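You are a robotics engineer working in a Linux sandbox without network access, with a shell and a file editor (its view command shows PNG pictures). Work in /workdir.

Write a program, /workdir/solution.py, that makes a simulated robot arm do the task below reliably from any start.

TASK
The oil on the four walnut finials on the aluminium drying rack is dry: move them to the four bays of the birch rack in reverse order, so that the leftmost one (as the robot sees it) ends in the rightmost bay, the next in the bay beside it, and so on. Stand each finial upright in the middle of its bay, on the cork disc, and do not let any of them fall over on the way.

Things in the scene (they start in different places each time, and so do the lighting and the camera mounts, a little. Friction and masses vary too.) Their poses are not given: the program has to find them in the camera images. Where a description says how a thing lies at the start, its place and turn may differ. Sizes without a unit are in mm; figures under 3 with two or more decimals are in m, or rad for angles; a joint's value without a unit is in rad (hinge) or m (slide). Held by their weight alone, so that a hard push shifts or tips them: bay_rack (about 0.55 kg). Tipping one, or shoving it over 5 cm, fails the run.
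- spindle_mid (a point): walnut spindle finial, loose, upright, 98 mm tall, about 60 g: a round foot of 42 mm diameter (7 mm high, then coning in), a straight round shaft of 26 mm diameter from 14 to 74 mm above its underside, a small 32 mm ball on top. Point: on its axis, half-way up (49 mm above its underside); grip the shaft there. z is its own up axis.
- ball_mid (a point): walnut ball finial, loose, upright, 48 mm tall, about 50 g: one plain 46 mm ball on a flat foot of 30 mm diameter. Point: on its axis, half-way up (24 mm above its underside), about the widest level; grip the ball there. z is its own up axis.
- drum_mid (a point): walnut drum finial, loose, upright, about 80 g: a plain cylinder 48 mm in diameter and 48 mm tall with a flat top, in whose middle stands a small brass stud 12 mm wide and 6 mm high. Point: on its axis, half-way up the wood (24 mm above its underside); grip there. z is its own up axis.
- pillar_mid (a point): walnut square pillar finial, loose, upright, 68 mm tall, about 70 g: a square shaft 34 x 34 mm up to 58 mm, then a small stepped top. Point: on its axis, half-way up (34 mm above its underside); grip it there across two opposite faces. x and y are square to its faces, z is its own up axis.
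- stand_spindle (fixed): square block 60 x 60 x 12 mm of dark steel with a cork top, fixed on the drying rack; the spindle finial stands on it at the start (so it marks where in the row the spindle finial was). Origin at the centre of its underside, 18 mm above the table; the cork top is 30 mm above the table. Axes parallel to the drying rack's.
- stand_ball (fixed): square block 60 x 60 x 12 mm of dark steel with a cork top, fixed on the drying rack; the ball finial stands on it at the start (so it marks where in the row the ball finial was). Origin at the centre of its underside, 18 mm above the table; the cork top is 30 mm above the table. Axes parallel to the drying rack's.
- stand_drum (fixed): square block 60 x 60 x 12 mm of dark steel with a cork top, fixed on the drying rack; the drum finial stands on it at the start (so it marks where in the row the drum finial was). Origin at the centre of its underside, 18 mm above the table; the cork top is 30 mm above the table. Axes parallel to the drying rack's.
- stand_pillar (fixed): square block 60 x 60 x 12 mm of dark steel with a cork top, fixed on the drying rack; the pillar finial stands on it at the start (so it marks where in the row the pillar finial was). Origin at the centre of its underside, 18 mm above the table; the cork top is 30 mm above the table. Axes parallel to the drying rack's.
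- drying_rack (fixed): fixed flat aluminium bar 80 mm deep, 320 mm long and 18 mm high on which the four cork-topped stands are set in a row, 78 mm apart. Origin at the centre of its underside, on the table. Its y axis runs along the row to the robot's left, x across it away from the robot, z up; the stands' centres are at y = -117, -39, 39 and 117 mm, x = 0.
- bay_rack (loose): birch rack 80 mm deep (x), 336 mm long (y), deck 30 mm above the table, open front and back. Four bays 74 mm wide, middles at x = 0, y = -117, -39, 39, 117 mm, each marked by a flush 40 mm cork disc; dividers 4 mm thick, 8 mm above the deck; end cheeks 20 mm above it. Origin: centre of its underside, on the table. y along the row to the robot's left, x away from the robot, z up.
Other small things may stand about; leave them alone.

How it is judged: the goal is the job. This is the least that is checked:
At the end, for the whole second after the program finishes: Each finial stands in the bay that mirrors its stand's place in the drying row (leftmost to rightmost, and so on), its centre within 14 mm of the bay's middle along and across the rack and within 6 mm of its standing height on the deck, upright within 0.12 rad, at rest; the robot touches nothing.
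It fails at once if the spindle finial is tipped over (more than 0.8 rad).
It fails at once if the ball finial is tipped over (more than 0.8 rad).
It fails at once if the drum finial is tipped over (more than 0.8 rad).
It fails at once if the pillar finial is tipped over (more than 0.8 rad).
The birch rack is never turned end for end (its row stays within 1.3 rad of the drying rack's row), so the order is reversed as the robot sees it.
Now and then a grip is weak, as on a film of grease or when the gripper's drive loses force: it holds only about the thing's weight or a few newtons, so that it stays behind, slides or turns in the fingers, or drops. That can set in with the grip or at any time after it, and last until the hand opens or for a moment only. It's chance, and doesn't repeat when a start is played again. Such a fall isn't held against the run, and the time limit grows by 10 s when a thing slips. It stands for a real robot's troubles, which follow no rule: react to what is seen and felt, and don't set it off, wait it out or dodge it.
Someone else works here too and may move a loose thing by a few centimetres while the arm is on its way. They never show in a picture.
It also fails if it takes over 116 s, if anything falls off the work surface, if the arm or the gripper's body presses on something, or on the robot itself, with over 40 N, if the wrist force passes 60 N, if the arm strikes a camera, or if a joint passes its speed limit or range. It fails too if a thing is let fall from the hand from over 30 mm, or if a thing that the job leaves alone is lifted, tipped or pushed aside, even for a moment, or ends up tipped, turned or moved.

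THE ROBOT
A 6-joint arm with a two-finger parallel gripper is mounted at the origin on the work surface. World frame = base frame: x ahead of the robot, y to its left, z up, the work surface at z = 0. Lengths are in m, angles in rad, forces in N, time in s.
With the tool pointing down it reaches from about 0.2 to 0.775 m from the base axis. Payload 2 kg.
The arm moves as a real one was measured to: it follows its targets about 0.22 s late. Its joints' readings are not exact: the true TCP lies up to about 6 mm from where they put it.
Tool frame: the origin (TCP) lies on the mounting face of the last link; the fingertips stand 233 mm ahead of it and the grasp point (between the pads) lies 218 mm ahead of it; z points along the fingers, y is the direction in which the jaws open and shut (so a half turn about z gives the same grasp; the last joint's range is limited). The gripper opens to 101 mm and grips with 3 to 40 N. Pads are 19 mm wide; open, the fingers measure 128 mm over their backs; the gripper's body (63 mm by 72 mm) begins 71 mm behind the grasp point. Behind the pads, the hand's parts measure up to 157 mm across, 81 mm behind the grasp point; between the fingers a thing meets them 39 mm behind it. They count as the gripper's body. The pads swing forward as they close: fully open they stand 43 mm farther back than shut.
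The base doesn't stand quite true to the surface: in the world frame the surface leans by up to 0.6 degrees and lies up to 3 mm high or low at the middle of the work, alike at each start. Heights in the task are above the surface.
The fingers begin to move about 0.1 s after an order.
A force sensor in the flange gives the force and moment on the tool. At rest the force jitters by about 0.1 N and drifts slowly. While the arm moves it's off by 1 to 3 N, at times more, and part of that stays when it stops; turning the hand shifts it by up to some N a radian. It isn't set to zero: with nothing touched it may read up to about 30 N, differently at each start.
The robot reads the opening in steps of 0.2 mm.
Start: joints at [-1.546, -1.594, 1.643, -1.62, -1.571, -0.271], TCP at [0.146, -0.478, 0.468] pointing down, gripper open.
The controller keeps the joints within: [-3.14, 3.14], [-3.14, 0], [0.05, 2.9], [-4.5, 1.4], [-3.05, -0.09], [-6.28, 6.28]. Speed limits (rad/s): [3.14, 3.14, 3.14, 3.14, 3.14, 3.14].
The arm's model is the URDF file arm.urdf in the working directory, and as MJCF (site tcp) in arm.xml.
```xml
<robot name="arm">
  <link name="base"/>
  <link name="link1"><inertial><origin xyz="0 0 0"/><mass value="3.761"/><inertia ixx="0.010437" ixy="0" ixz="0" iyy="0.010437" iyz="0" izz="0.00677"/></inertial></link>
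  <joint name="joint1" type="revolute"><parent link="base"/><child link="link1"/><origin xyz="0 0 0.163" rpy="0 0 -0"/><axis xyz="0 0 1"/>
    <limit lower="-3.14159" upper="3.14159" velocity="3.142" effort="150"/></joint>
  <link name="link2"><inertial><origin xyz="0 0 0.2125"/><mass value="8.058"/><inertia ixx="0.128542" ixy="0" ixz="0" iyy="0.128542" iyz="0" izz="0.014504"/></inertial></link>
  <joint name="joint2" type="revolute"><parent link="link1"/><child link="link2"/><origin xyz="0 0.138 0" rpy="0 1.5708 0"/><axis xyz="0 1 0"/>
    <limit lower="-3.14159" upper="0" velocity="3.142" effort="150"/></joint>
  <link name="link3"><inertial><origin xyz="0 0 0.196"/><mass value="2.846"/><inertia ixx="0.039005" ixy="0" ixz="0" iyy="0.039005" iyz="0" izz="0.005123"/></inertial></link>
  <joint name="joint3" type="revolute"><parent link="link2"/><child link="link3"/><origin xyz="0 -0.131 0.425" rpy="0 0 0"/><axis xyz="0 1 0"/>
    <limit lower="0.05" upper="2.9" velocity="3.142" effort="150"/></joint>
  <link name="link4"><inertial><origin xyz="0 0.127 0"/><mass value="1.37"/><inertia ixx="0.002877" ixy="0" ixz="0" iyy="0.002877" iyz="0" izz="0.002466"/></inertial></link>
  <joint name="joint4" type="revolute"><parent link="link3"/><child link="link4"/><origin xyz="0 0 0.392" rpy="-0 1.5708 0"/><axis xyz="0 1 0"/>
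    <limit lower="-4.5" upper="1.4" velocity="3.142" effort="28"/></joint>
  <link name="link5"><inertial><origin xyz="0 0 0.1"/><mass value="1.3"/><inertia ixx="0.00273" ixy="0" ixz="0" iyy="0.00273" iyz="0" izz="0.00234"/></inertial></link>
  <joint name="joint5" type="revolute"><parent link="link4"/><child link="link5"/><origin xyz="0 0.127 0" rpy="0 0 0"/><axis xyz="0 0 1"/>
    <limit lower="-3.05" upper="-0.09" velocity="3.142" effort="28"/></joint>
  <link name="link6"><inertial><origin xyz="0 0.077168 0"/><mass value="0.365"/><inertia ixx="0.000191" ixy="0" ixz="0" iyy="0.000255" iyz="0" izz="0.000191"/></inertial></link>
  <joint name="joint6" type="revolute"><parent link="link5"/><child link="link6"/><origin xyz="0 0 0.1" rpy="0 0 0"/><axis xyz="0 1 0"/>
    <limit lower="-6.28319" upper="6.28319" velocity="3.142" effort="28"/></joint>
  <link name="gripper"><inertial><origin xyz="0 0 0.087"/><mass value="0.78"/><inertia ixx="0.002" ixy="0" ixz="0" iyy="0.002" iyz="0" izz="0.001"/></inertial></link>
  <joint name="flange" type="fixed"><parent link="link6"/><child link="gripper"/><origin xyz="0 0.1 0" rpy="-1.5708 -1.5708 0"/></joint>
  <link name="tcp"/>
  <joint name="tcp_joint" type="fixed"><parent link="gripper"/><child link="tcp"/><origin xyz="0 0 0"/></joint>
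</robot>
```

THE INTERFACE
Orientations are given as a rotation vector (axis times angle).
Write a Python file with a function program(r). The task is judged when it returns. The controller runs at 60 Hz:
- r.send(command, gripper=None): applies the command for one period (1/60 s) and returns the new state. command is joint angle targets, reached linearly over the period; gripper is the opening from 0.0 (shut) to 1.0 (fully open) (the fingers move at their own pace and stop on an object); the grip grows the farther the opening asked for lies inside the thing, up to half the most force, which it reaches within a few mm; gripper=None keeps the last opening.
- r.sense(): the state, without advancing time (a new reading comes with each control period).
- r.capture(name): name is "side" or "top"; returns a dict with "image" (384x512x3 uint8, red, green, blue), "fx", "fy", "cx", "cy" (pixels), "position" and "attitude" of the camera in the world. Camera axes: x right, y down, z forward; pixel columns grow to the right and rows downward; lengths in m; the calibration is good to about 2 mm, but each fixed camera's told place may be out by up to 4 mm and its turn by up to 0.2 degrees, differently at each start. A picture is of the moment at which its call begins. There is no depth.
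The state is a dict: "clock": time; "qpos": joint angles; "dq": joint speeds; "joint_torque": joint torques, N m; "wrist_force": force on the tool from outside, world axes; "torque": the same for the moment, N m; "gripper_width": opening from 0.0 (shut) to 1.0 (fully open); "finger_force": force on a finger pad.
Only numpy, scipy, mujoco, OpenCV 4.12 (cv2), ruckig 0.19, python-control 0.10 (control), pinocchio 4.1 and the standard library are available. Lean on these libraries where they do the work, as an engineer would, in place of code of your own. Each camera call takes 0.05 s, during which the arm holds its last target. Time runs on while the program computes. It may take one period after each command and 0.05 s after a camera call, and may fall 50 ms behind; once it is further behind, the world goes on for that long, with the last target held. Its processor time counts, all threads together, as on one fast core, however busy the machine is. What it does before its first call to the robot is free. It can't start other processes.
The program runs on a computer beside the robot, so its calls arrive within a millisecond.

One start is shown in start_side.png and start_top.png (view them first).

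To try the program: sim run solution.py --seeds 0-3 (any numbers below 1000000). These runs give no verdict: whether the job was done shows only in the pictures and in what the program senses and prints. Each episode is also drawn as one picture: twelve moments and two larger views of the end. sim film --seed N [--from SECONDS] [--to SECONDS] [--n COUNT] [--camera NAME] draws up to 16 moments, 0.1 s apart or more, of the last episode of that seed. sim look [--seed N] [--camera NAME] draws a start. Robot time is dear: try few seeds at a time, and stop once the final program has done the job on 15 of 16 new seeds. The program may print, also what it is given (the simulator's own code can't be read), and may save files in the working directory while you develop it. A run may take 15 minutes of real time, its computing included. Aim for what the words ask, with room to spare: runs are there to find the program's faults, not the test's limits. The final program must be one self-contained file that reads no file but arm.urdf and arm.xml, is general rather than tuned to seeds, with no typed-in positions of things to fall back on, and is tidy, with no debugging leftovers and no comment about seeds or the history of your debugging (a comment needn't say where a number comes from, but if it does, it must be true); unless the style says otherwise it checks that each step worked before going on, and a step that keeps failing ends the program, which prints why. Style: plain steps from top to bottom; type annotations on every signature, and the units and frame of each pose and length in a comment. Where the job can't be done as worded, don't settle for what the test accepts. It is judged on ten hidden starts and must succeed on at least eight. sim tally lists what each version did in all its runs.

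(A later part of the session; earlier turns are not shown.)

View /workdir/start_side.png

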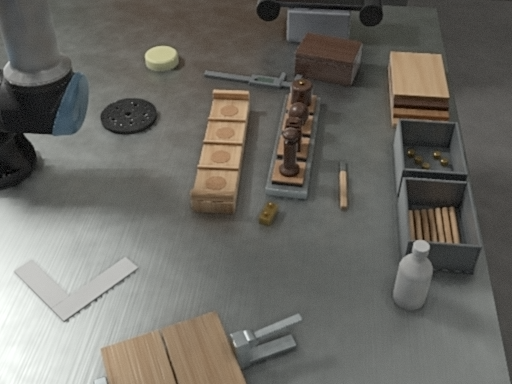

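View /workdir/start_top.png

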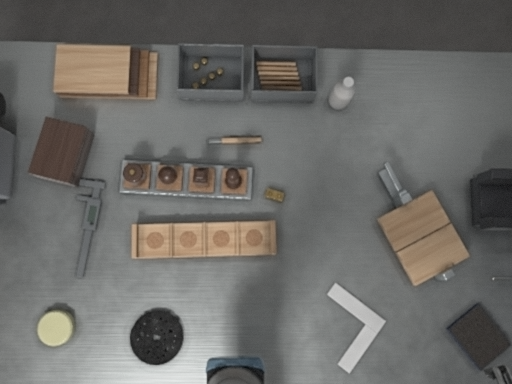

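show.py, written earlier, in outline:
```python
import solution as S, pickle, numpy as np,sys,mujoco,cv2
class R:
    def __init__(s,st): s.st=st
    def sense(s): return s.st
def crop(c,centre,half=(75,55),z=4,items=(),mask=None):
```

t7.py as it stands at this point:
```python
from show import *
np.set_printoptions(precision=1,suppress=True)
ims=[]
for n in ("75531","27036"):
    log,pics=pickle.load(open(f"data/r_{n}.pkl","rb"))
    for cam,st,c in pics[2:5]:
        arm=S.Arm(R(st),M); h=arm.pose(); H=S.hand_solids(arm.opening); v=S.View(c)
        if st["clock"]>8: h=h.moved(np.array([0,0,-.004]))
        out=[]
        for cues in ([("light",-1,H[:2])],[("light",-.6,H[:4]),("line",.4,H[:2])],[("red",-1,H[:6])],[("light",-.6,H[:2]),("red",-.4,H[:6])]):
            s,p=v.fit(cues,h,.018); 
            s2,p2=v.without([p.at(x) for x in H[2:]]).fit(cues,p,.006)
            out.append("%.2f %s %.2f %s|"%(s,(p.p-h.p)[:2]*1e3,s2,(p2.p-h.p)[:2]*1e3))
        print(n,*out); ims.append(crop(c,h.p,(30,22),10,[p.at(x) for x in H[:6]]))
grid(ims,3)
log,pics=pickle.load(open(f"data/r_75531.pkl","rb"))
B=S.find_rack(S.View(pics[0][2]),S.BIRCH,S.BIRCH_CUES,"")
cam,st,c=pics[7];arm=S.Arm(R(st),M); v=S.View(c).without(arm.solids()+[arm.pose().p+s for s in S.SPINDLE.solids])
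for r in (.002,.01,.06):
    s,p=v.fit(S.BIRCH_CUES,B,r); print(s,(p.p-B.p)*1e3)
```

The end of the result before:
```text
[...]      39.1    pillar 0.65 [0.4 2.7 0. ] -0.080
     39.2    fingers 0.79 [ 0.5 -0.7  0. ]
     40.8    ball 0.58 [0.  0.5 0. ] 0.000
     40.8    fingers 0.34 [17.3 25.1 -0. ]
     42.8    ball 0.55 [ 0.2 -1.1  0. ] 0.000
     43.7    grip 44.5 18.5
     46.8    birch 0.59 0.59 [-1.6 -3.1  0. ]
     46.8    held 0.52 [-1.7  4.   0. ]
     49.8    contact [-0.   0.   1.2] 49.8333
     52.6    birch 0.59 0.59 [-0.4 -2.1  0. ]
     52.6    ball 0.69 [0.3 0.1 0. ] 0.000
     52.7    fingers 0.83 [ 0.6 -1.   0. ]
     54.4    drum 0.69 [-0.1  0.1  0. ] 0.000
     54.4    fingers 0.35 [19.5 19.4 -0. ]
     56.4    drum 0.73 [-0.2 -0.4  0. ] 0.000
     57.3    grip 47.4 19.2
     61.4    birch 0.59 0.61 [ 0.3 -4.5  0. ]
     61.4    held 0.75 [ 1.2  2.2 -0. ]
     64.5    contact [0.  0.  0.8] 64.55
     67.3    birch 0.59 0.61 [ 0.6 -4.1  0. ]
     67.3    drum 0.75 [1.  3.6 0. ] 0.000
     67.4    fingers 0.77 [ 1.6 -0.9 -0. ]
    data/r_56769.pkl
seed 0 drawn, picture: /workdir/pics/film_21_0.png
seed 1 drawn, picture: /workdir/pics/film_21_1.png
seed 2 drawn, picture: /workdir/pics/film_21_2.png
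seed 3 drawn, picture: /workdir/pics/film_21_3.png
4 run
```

```bash
cd /workdir; python3 show.py 75531:40:43 56769:12:14 56769:18:26 27036:18:19 75531:33:34 24042:60:61 | cat
```

View /workdir/m.png

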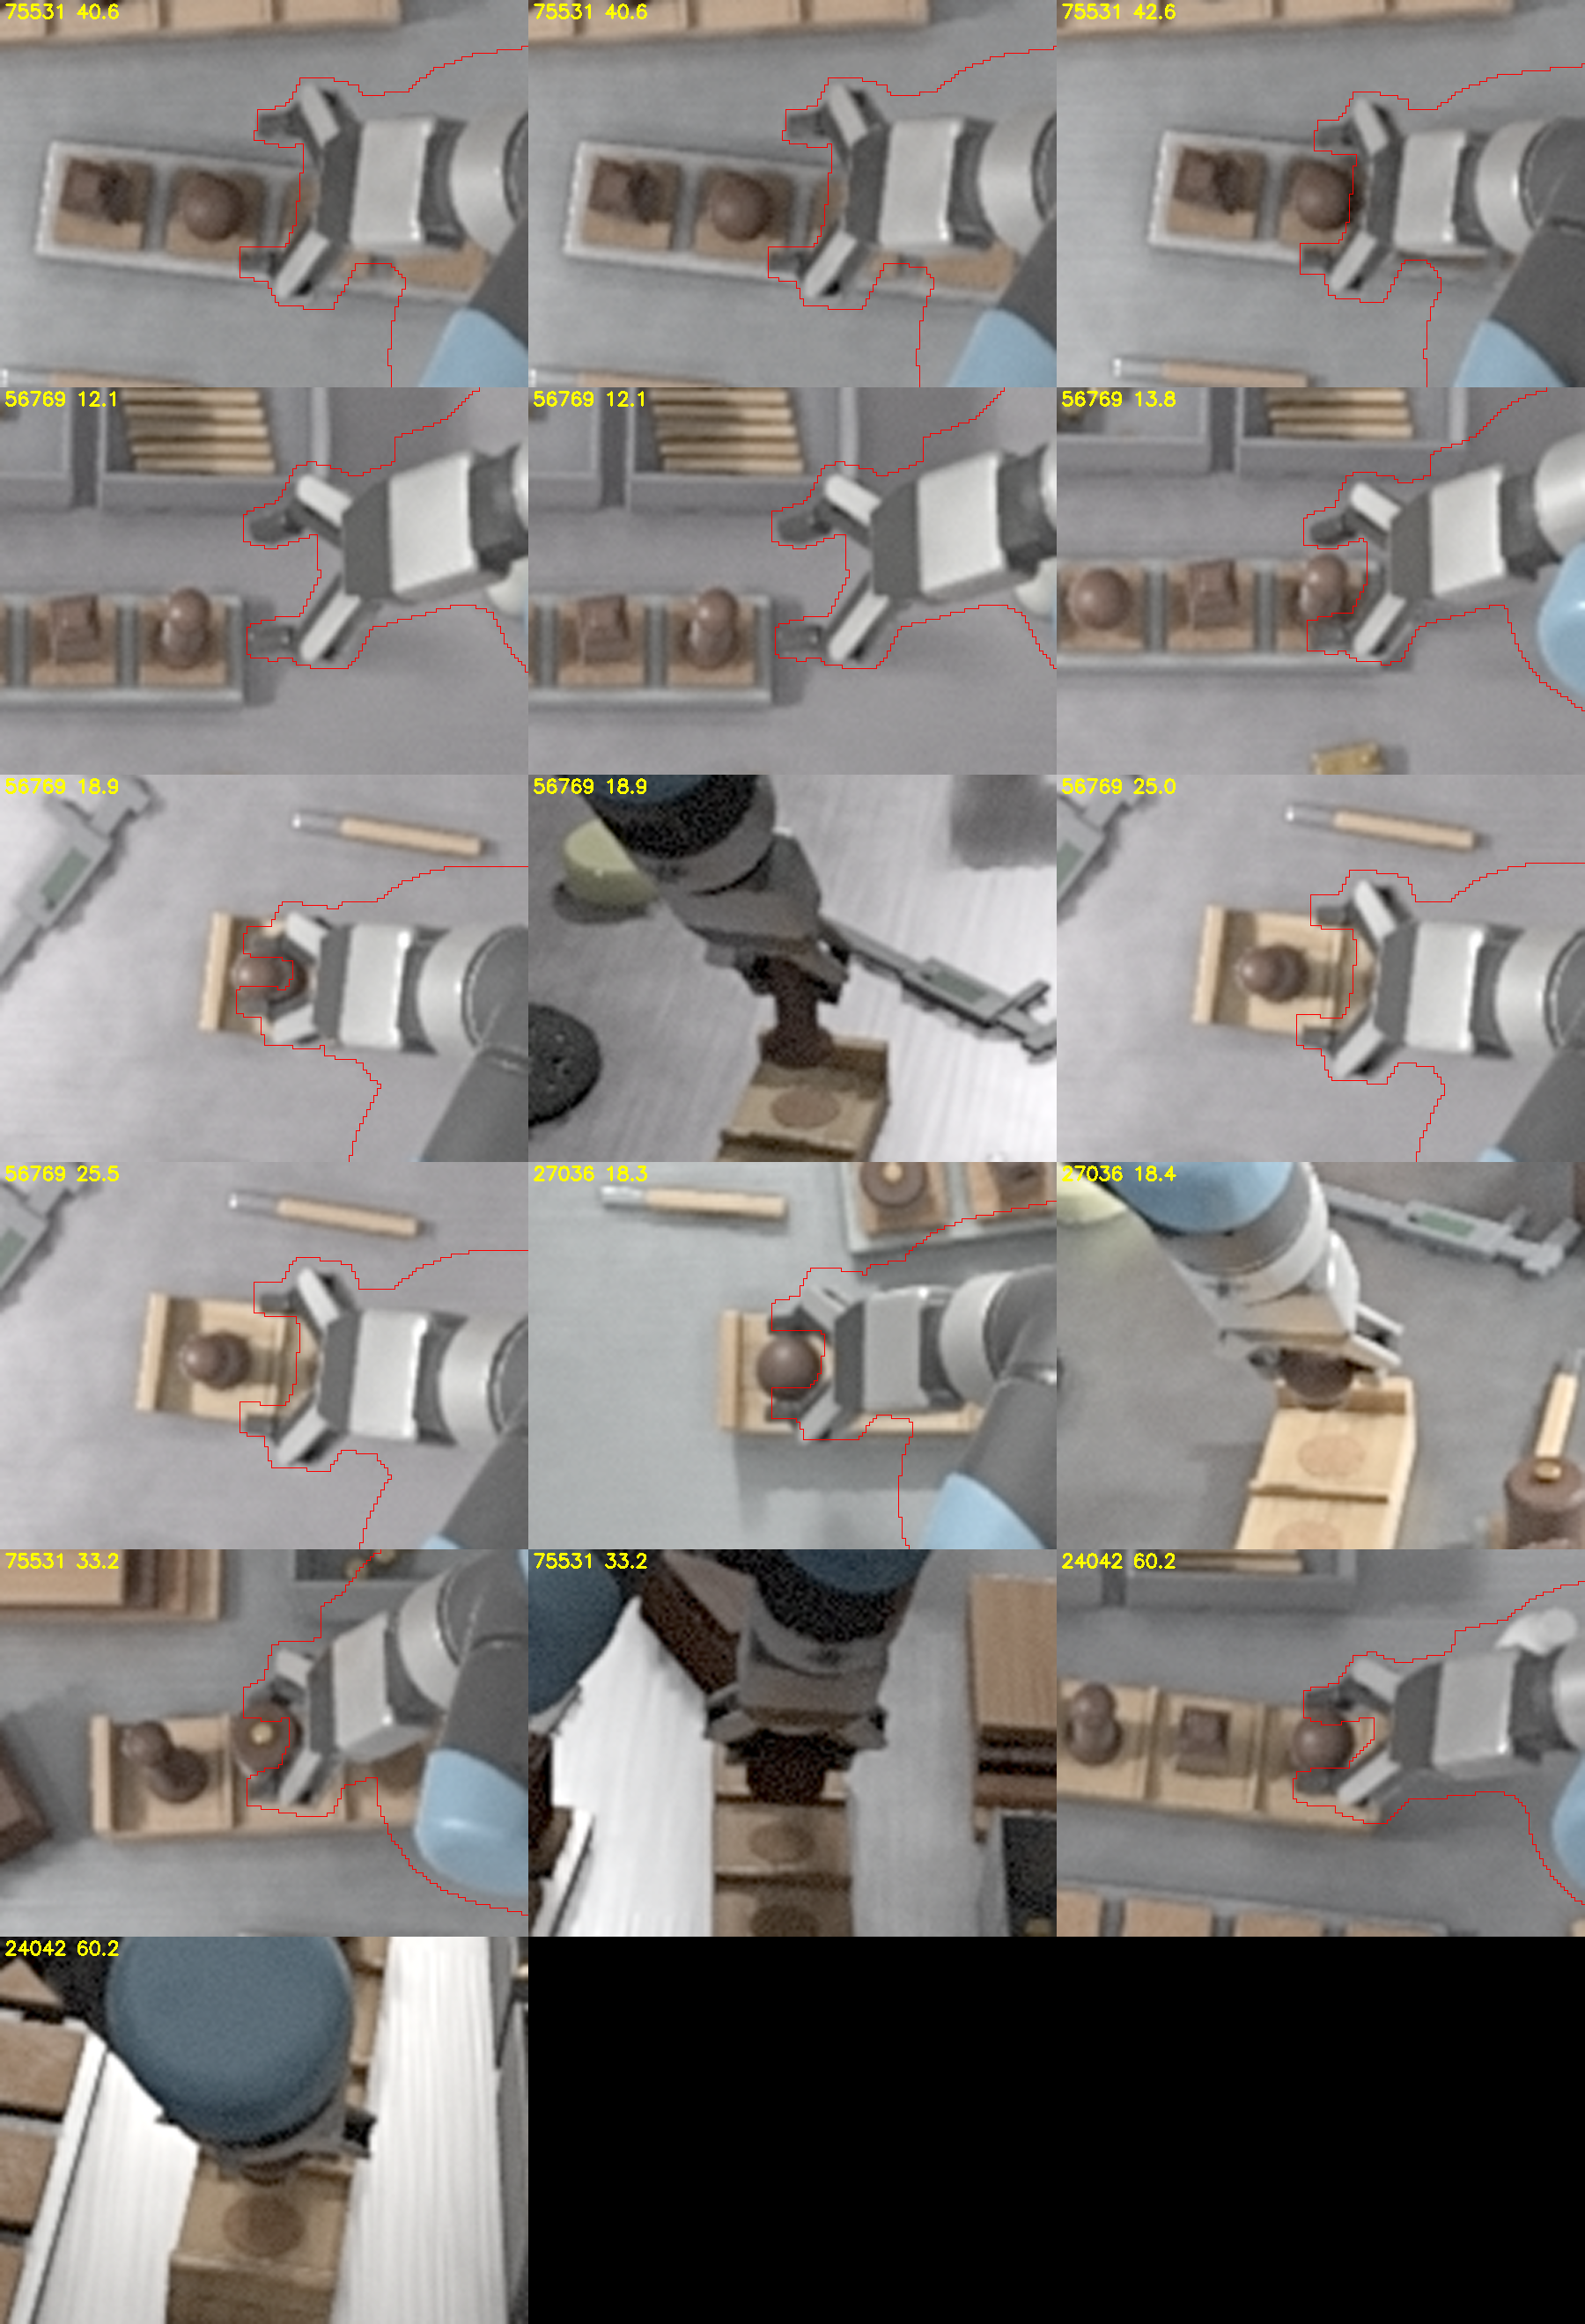

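```bash
cd /workdir; cat > plot.py <<'E'
from show import *
def plot(n,t0,t1,W=1500,H=260):
    log,pics=pickle.load(open(f"data/r_{n}.pkl","rb")); L=[l for l in log if t0<=l[0]["clock"]<=t1]
    arm=S.Arm(R(L[0][0]),M); im=np.full((H,W,3),255,np.uint8); t=np.array([l[0]["clock"] for l in L]); x=(t-t0)/(t1-t0)*W
    F=np.array([l[0]["wrist_force"] for l in L]); F-=np.median(F,0)
    z=np.array([arm.kinematics(l[0]["qpos"])[0][2] for l in L])
    for k in range(-6,7): cv2.line(im,(0,H//2+k*20),(W,H//2+k*20),(225,225,225))
    for k in range(int(t0)+1,int(t1)+1): xx=int((k-t0)/(t1-t0)*W); cv2.line(im,(xx,0),(xx,H),(225,225,225)); cv2.putText(im,str(k),(xx,12),0,.4,(0,0,0))
    for y,c in ((F[:,0]*20,(200,200,0)),(F[:,1]*20,(0,200,0)),(F[:,2]*20,(0,0,255)),((z-.11)*2000,(0,0,0)),(np.array([l[0]["finger_force"] for l in L])*5-120,(255,0,255)),(np.array([l[0]["gripper_width"] for l in L])*303-120,(255,0,0))):
        cv2.polylines(im,[np.c_[x,H/2-y].astype(np.int32)],False,c,1)
    return im
if __name__=="__main__":
    cv2.imwrite("m.png",np.vstack([plot(a.split(":")[0],*map(float,a.split(":")[1:])) for a in sys.argv[1:]]))
E
python3 plot.py 27036:41:51 27036:13:24 56769:13:24 24042:55:66
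```

View /workdir/m.png

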